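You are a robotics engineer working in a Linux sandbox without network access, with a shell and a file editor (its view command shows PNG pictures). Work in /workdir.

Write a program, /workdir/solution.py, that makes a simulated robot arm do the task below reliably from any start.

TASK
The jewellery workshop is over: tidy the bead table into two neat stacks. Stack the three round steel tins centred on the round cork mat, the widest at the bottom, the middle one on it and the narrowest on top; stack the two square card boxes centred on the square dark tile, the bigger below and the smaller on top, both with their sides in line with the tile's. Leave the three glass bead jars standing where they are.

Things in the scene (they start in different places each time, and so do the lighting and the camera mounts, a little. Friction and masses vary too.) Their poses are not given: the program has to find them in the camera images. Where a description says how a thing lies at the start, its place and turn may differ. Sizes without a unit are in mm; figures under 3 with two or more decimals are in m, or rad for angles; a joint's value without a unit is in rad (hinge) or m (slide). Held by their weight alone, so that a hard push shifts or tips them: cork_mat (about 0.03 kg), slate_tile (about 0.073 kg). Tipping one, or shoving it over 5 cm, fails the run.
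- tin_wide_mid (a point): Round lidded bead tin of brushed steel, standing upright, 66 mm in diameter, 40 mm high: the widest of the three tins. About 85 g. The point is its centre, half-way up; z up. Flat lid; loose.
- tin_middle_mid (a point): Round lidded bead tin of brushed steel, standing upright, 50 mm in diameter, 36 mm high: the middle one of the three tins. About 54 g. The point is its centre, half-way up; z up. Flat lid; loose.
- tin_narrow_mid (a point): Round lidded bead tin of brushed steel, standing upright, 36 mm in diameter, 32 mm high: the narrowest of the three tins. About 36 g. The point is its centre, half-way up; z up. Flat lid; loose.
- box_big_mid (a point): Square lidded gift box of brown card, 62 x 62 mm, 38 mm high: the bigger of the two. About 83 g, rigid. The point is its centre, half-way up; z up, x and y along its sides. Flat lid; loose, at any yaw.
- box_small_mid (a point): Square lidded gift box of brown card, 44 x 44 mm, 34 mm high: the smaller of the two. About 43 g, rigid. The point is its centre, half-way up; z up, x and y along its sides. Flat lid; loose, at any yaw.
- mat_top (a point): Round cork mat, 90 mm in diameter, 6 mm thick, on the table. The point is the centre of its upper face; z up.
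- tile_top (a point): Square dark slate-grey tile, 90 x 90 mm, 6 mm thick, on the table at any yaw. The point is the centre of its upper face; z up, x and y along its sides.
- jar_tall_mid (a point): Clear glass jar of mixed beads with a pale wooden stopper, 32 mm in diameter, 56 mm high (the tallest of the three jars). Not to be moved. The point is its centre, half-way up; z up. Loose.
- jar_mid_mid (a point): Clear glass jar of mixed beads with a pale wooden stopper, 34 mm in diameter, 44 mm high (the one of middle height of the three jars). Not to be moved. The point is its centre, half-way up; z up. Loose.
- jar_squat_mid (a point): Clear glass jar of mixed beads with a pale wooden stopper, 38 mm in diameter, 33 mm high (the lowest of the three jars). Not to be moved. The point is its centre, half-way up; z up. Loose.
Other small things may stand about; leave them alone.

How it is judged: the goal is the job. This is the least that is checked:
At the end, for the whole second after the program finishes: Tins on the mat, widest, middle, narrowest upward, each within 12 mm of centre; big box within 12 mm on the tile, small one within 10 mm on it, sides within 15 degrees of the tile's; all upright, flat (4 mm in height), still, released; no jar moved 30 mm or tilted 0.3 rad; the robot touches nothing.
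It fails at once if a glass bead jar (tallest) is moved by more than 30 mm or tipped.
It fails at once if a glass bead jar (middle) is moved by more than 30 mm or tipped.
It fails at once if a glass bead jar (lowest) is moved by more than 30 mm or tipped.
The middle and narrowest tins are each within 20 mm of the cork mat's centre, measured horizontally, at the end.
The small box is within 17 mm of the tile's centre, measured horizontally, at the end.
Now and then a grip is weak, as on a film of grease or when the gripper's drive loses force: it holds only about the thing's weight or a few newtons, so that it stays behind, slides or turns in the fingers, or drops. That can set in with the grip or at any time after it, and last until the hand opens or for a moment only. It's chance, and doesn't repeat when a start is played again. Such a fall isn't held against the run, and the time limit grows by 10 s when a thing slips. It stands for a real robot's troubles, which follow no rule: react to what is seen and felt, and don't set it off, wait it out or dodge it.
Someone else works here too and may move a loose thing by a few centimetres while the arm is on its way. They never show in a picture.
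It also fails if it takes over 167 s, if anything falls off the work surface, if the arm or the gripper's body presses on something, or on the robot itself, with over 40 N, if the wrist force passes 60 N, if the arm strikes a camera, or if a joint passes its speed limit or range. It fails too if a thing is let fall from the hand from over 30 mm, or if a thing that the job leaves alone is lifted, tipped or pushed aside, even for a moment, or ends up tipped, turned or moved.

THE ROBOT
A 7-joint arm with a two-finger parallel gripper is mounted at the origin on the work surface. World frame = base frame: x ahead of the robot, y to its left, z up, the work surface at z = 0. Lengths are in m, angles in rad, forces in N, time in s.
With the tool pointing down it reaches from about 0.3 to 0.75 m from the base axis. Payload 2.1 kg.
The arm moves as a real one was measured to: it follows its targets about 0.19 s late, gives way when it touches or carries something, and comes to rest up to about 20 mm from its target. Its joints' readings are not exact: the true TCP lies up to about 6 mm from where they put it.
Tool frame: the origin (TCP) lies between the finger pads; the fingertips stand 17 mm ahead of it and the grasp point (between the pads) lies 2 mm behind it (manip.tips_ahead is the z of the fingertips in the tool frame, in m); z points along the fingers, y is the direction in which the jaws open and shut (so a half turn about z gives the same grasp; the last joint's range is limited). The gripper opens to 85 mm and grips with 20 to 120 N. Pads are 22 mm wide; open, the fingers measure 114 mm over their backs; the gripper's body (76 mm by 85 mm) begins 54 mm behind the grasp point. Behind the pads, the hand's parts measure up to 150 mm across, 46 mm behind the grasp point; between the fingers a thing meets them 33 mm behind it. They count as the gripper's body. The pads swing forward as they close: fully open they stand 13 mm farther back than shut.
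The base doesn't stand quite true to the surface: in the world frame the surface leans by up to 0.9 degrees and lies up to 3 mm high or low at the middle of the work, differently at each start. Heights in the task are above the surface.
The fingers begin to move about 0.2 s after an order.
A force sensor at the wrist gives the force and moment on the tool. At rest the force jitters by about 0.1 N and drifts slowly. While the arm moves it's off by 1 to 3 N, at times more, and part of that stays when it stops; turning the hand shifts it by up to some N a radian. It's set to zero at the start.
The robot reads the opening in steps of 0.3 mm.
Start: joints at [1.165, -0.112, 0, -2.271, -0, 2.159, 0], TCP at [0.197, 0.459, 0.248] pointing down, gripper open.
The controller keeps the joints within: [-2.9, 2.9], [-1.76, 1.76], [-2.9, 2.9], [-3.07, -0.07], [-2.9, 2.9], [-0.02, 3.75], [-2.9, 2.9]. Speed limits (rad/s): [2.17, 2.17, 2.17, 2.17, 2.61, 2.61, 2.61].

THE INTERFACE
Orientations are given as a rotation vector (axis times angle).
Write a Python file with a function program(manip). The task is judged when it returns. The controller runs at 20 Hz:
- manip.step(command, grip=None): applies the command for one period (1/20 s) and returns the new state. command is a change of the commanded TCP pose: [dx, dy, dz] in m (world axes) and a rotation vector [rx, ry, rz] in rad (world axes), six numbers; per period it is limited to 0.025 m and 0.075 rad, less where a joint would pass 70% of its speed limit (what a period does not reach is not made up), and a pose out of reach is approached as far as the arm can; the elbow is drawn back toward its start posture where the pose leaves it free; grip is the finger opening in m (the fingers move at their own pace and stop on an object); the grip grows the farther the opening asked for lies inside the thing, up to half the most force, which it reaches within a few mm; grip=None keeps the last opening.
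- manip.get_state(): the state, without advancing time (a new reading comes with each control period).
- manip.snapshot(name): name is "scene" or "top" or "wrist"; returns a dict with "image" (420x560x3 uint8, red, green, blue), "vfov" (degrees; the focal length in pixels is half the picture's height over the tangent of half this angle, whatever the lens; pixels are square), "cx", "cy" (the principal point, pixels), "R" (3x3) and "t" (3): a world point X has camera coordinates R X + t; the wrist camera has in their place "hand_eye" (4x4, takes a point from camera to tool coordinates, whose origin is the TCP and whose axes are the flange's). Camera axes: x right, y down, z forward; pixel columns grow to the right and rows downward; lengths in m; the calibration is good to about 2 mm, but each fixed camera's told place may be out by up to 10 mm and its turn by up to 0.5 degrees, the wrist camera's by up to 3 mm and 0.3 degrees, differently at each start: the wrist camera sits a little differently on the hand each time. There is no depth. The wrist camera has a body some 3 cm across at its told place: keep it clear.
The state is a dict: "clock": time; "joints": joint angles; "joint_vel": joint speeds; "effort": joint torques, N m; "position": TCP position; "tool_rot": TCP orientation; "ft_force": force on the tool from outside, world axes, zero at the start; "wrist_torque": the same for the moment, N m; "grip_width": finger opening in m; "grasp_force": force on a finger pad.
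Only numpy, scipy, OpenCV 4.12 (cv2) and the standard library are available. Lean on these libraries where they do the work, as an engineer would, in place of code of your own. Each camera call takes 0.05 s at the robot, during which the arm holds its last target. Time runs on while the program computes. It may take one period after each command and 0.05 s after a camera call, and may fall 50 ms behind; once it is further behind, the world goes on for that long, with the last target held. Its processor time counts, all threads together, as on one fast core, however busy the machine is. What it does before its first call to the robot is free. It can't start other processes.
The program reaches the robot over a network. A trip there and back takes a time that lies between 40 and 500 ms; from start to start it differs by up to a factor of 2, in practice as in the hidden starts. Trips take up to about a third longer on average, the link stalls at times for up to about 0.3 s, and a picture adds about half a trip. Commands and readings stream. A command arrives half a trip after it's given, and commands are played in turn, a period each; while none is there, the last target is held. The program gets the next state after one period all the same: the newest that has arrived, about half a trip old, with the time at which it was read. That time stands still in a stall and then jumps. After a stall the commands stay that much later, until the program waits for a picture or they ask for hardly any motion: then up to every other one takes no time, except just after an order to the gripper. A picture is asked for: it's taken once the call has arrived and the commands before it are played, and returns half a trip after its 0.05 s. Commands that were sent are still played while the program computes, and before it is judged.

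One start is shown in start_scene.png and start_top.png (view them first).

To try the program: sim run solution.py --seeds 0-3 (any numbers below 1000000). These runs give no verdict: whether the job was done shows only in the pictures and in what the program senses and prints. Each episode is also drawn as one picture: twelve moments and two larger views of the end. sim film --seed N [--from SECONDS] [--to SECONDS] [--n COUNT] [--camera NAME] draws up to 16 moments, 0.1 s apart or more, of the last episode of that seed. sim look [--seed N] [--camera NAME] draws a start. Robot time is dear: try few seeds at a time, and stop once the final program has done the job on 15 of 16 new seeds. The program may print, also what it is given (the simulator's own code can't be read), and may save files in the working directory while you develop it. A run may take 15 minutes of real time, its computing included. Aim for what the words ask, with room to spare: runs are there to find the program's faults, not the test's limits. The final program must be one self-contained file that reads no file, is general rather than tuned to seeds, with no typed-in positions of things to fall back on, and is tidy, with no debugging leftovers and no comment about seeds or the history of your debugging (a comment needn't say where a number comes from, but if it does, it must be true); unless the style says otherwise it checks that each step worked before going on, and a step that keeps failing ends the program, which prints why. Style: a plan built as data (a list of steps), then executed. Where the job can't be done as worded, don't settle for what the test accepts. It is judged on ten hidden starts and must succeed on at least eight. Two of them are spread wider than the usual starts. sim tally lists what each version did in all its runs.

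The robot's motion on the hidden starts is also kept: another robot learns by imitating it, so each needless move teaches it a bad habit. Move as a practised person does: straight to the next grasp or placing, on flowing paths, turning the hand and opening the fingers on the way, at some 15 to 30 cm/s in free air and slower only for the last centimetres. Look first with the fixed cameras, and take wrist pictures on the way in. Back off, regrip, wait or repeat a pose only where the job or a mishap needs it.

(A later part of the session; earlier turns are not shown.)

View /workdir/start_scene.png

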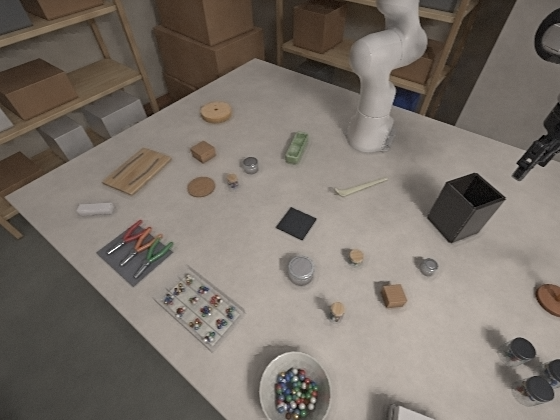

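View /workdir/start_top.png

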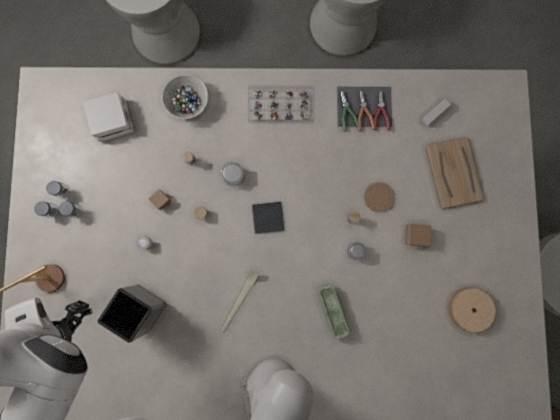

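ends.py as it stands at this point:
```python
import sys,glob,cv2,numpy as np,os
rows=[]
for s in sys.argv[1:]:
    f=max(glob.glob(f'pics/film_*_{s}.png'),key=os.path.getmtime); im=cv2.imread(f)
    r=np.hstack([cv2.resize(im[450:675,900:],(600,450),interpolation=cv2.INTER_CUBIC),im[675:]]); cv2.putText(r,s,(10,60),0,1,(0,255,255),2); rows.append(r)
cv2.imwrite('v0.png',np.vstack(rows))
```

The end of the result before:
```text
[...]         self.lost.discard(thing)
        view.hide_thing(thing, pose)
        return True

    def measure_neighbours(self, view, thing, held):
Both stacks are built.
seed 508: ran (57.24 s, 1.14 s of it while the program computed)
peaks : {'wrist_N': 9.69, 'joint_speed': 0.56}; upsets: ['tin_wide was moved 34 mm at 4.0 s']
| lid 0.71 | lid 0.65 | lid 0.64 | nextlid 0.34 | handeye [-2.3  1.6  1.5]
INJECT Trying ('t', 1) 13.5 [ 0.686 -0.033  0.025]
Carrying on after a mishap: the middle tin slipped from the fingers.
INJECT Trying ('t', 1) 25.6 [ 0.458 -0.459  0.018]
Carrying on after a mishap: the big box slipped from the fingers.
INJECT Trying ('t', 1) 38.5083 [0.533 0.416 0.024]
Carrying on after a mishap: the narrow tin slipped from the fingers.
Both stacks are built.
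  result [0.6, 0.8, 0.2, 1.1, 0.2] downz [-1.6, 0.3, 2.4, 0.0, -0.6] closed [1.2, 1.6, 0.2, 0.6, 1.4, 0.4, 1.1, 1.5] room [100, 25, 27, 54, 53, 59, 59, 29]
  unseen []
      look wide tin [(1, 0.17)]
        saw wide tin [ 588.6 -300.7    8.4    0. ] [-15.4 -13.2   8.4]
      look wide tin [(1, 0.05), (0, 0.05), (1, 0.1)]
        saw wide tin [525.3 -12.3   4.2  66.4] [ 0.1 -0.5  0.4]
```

```bash
cd /workdir; md5sum solution.py; sim run solution.py --seeds 600-603 | grep -v drawn; python3 ends.py 600 601 602 603
```

View /workdir/v0.png

```text
6d5f3995d2b547116b49977d0bf00db5  solution.py
seed 600: ran (43.78 s, 0.83 s of it while the program computed)
  peaks (forces smoothed over 0.04 s; joint_speed as a share of its limit): {'wrist_N': 9.51, 'joint_speed': 0.42}
  printed:
    Both stacks are built.
seed 601: ran (49.3 s, 0.83 s of it while the program computed)
  peaks (forces smoothed over 0.04 s; joint_speed as a share of its limit): {'wrist_N': 11.2, 'joint_speed': 0.54}
  printed:
    Both stacks are built.
seed 602: ran (41.88 s, 0.82 s of it while the program computed)
  peaks (forces smoothed over 0.04 s; joint_speed as a share of its limit): {'wrist_N': 9.49, 'joint_speed': 0.39}
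  printed:
    Both stacks are built.
seed 603: ran (40.97 s, 0.8 s of it while the program computed)
  peaks (forces smoothed over 0.04 s; joint_speed as a share of its limit): {'wrist_N': 9.56, 'joint_speed': 0.54}
  printed:
    Both stacks are built.
4 run
```

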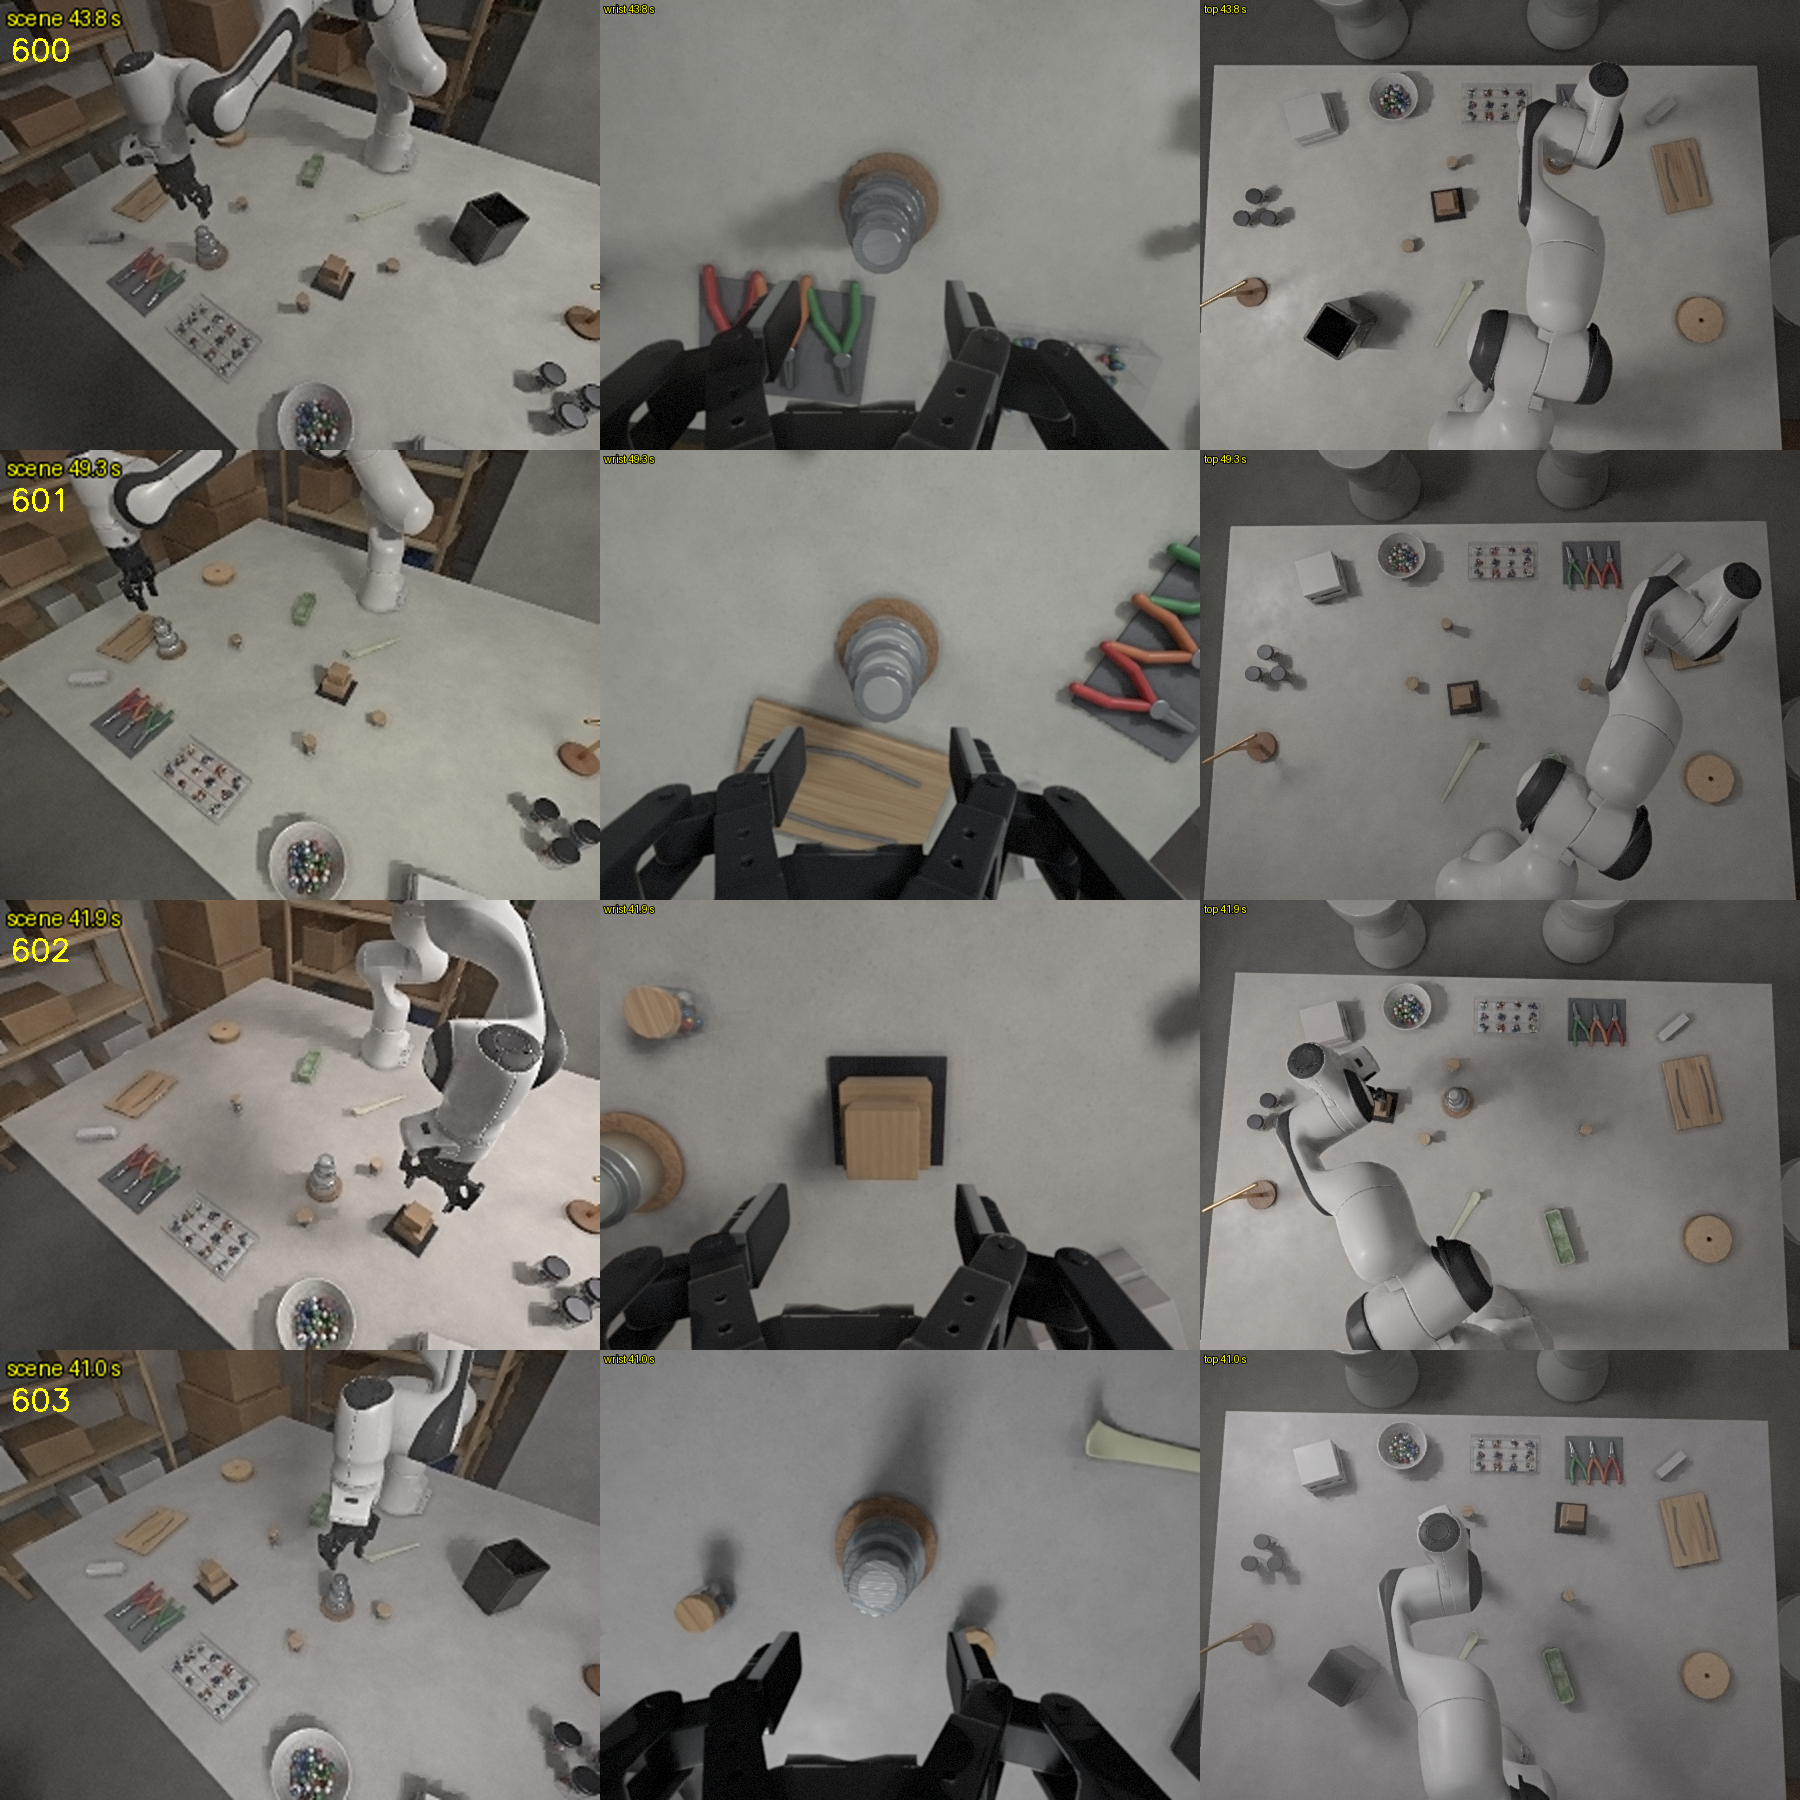

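```bash
cd /workdir; sim run solution.py --seeds 604-607 | grep -v drawn; python3 ends.py 604 605 606 607
```

View /workdir/v0.png

```text
seed 604: ran (49.87 s, 0.72 s of it while the program computed)
  peaks (forces smoothed over 0.04 s; joint_speed as a share of its limit): {'wrist_N': 9.7, 'joint_speed': 0.53}; upsets: ['tin_wide was moved 19 mm at 3.2 s']
  printed:
    Both stacks are built.
seed 605: ran (44.37 s, 0.6 s of it while the program computed)
  peaks (forces smoothed over 0.04 s; joint_speed as a share of its limit): {'wrist_N': 8.8, 'joint_speed': 0.5}
  printed:
    Both stacks are built.
seed 606: ran (47.43 s, 0.62 s of it while the program computed)
  peaks (forces smoothed over 0.04 s; joint_speed as a share of its limit): {'wrist_N': 9.55, 'joint_speed': 0.56}; upsets: ['tin_wide was moved 31 mm at 6.2 s']
  printed:
    Both stacks are built.
seed 607: ran (46.9 s, 0.91 s of it while the program computed)
  peaks (forces smoothed over 0.04 s; joint_speed as a share of its limit): {'wrist_N': 8.07, 'joint_speed': 0.54}; upsets: ['tin_wide was moved 21 mm at 3.6 s']
  printed:
    Both stacks are built.
4 run
```

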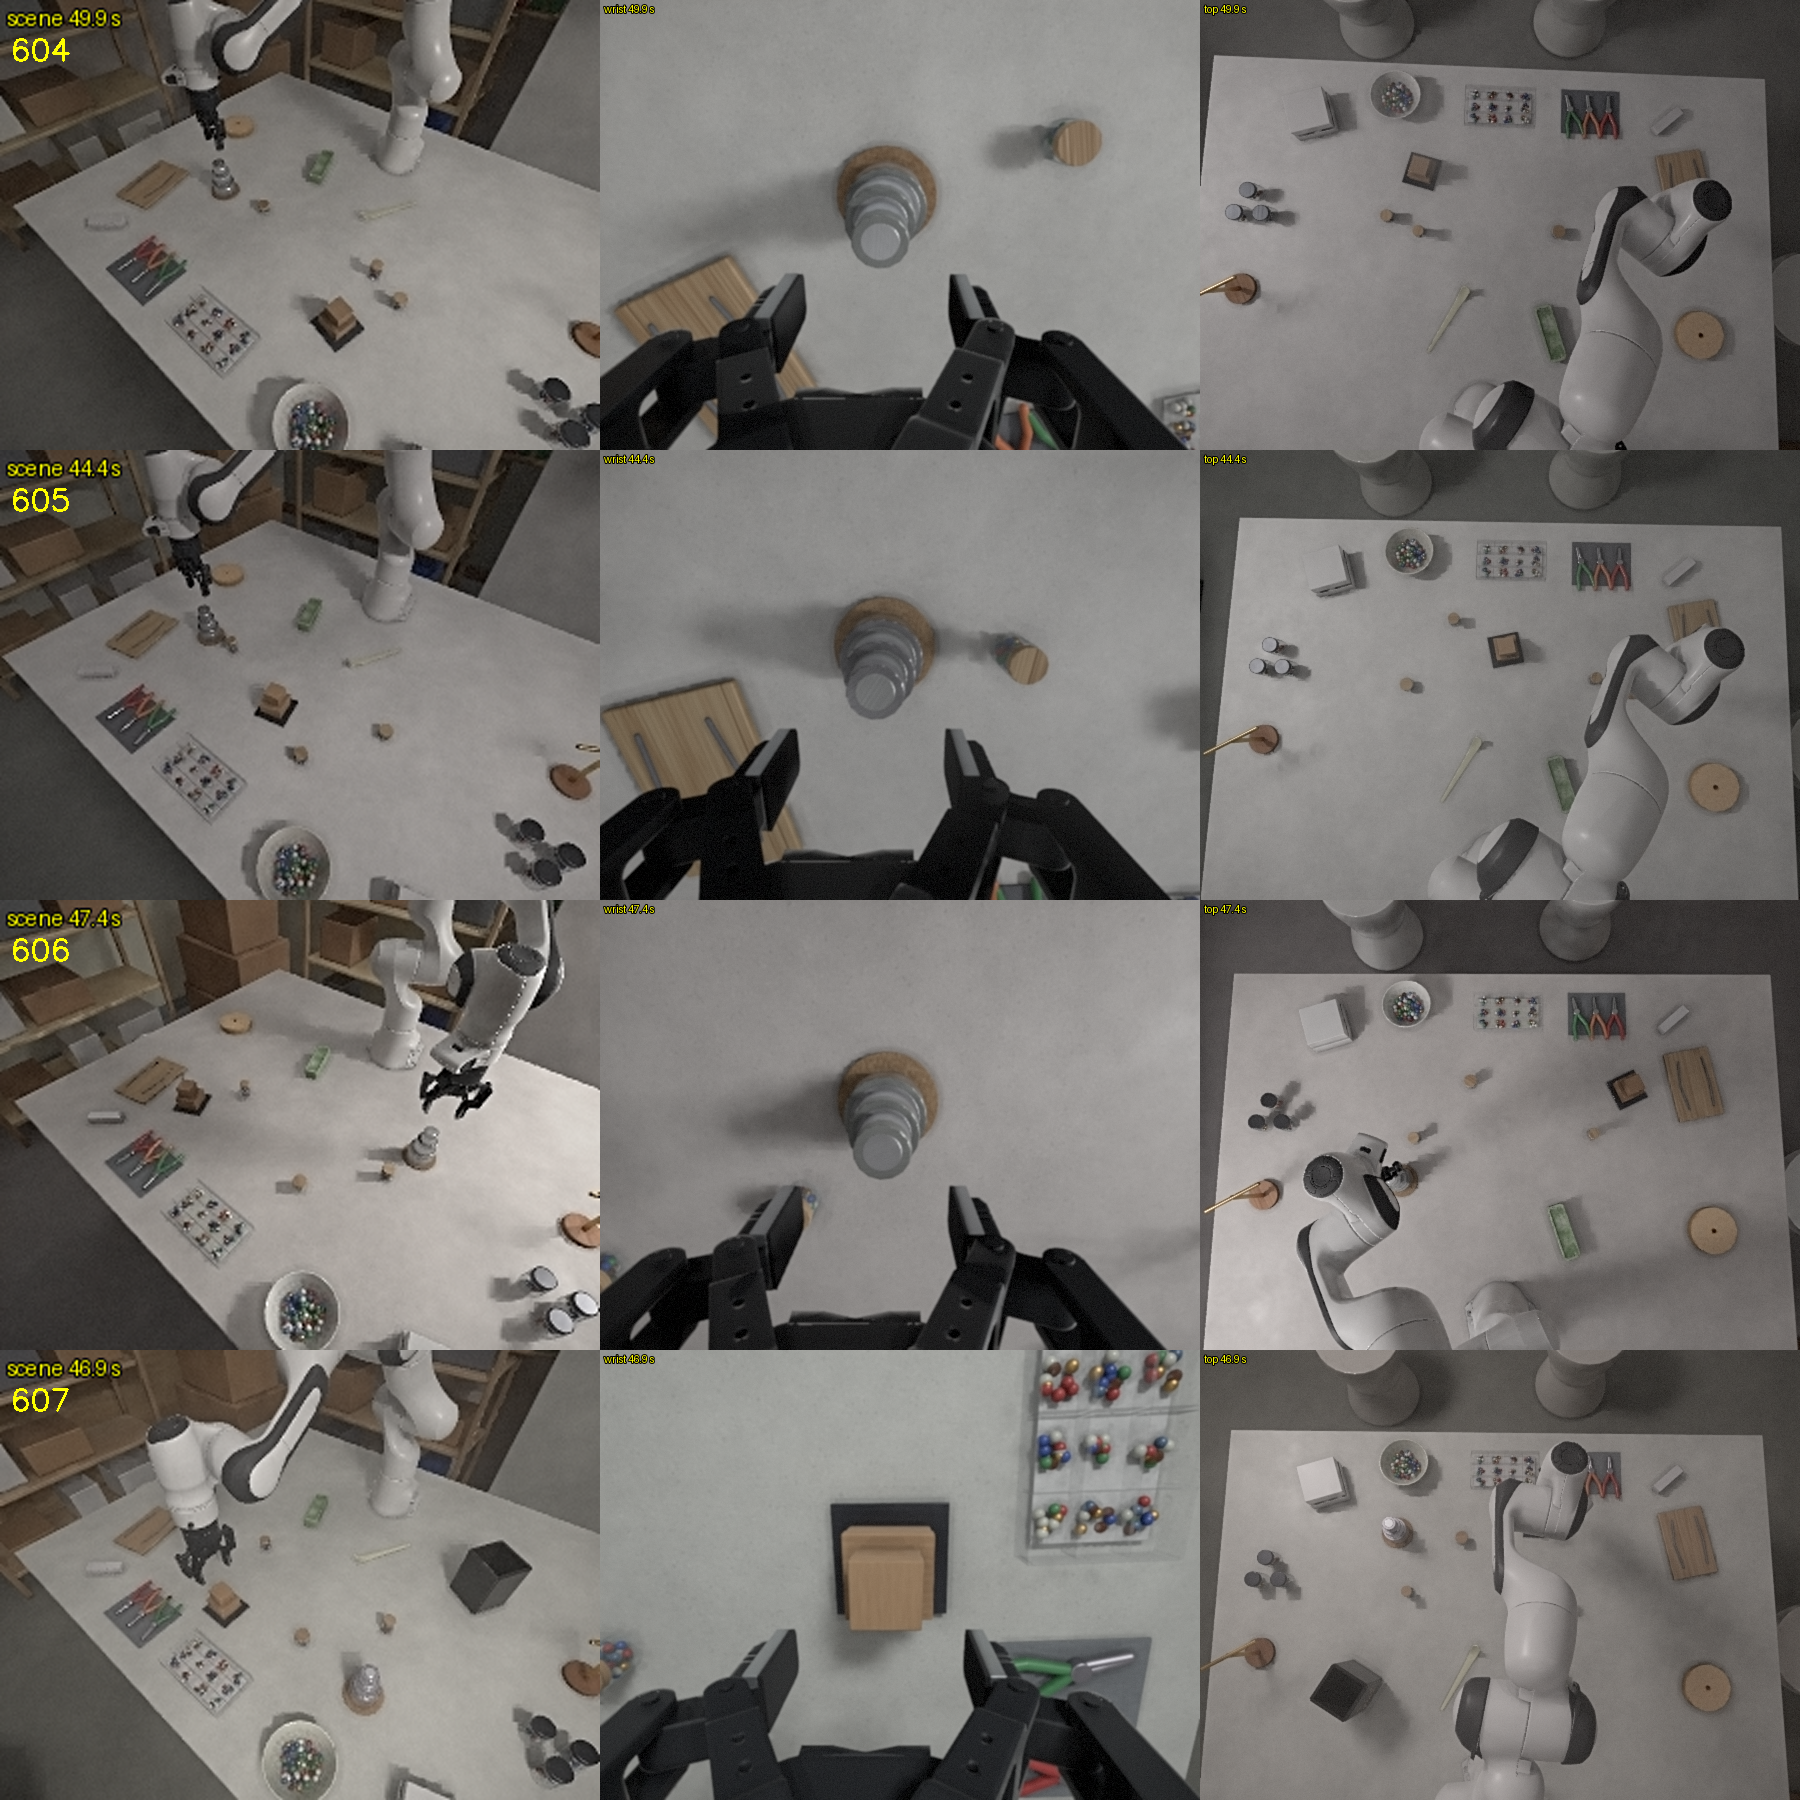

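```bash
cd /workdir; sim run solution.py --seeds 608-611 | grep -v drawn; python3 ends.py 608 609 610 611
```

View /workdir/v0.png

```text
seed 608: ran (39.08 s, 0.83 s of it while the program computed)
  peaks (forces smoothed over 0.04 s; joint_speed as a share of its limit): {'wrist_N': 10.39, 'joint_speed': 0.42}; upsets: ['tin_wide was moved 16 mm at 9.4 s']
  printed:
    Both stacks are built.
seed 609: ran (45.91 s, 0.72 s of it while the program computed)
  peaks (forces smoothed over 0.04 s; joint_speed as a share of its limit): {'wrist_N': 10.37, 'joint_speed': 0.54}; upsets: ['tin_wide was moved 28 mm at 2.5 s']
  printed:
    Both stacks are built.
seed 610: ran (44.29 s, 0.78 s of it while the program computed)
  peaks (forces smoothed over 0.04 s; joint_speed as a share of its limit): {'wrist_N': 10.48, 'joint_speed': 0.51}
  printed:
    Both stacks are built.
seed 611: ran (43.87 s, 0.89 s of it while the program computed)
  peaks (forces smoothed over 0.04 s; joint_speed as a share of its limit): {'wrist_N': 8.84, 'joint_speed': 0.33}
  printed:
    Both stacks are built.
4 run
```

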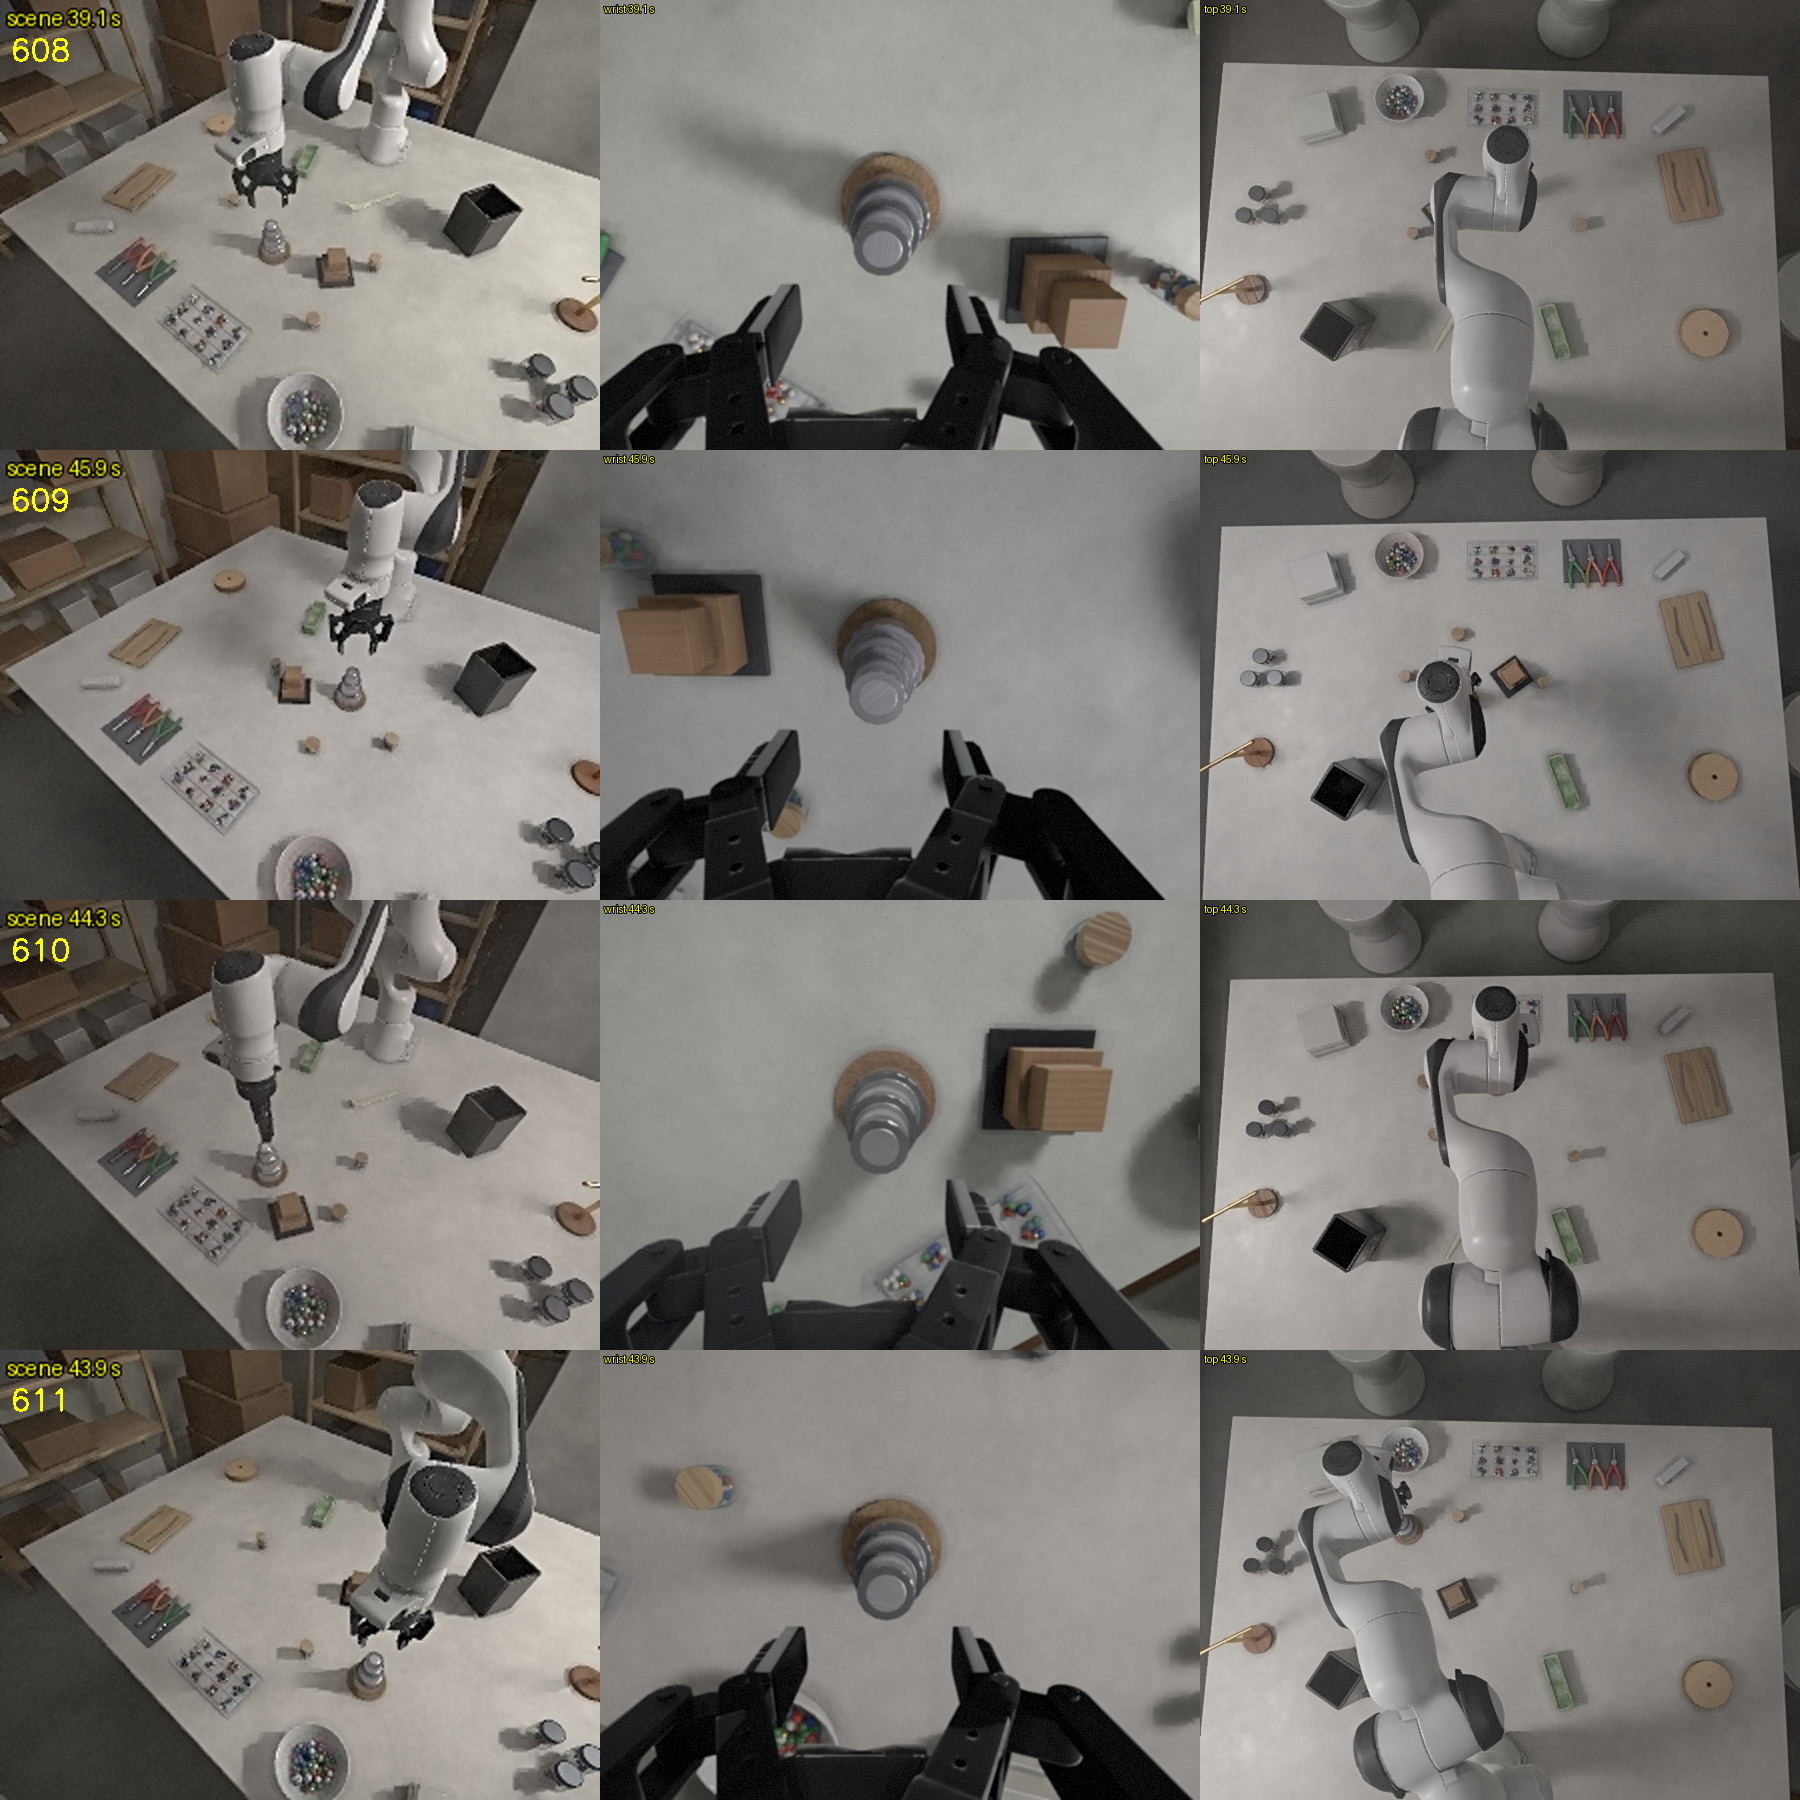

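```bash
cd /workdir; sim run solution.py --seeds 612-615 | grep -v drawn; python3 ends.py 612 613 614 615; md5sum solution.py; sim tally | tail -n +8
```

View /workdir/v0.png

```text
seed 612: ran (51.09 s, 0.83 s of it while the program computed)
  peaks (forces smoothed over 0.04 s; joint_speed as a share of its limit): {'wrist_N': 9.26, 'joint_speed': 0.51}
  printed:
    Both stacks are built.
seed 613: ran (43.97 s, 0.75 s of it while the program computed)
  peaks (forces smoothed over 0.04 s; joint_speed as a share of its limit): {'wrist_N': 11.42, 'joint_speed': 0.57}
  printed:
    Both stacks are built.
seed 614: ran (44.48 s, 0.62 s of it while the program computed)
  peaks (forces smoothed over 0.04 s; joint_speed as a share of its limit): {'wrist_N': 9.51, 'joint_speed': 0.58}
  printed:
    Both stacks are built.
seed 615: ran (46.06 s, 0.72 s of it while the program computed)
  peaks (forces smoothed over 0.04 s; joint_speed as a share of its limit): {'wrist_N': 10.01, 'joint_speed': 0.57}; upsets: ['tin_wide was moved 25 mm at 3.4 s']
  printed:
    Both stacks are built.
4 run
6d5f3995d2b547116b49977d0bf00db5  solution.py
version 15, solution.py: 4 runs, on seeds 200-203; peak wrist force 11 N, highest fall 0 mm, largest shift of a thing to be left alone 0 mm
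version 16, solution.py: 12 runs, on seeds 300-311; peak wrist force 12 N, highest fall 0 mm, largest shift of a thing to be left alone 0 mm
version 17, solution.py: 12 runs, on seeds 500-511; peak wrist force 11 N, highest fall 0 mm, largest shift of a thing to be left alone 0 mm
version 18, dev.py: 1 runs, on seeds 508; peak wrist force 13 N, highest fall 0 mm, largest shift of a thing to be left alone 0 mm
version 19, dev.py: 1 runs, on seeds 508; peak wrist force 10 N, highest fall 1 mm, largest shift of a thing to be left alone 0 mm
version 20, solution.py as it stands: 16 runs, on seeds 600-615; peak wrist force 11 N, highest fall 0 mm, largest shift of a thing to be left alone 0 mm
```

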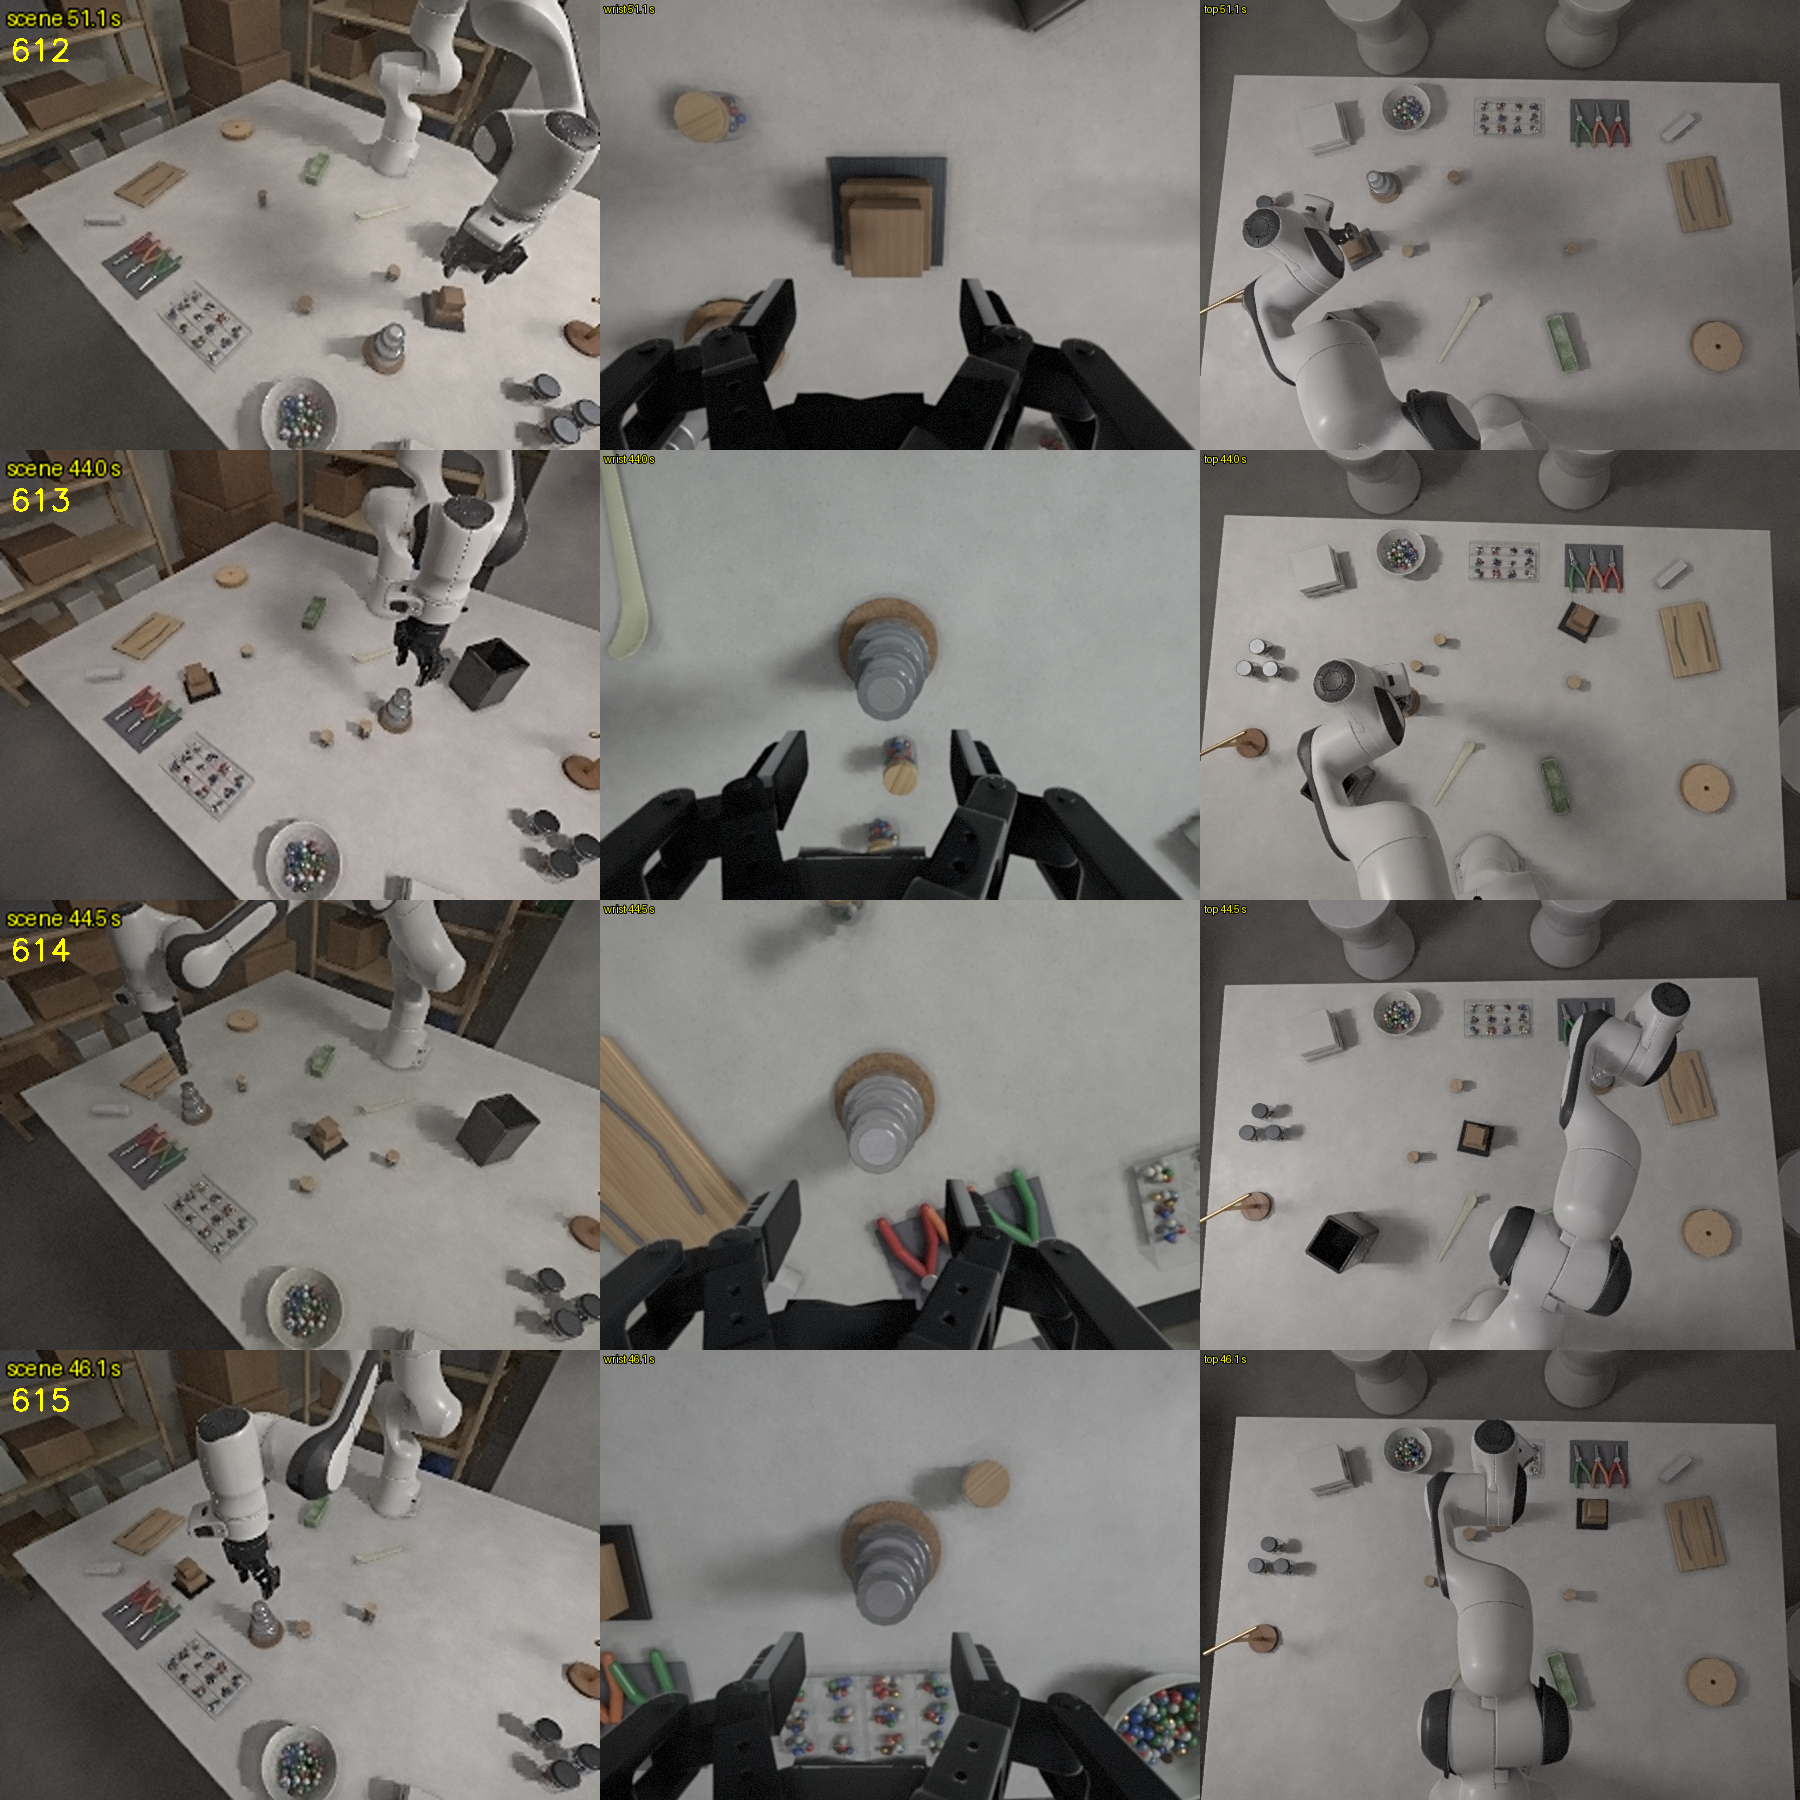

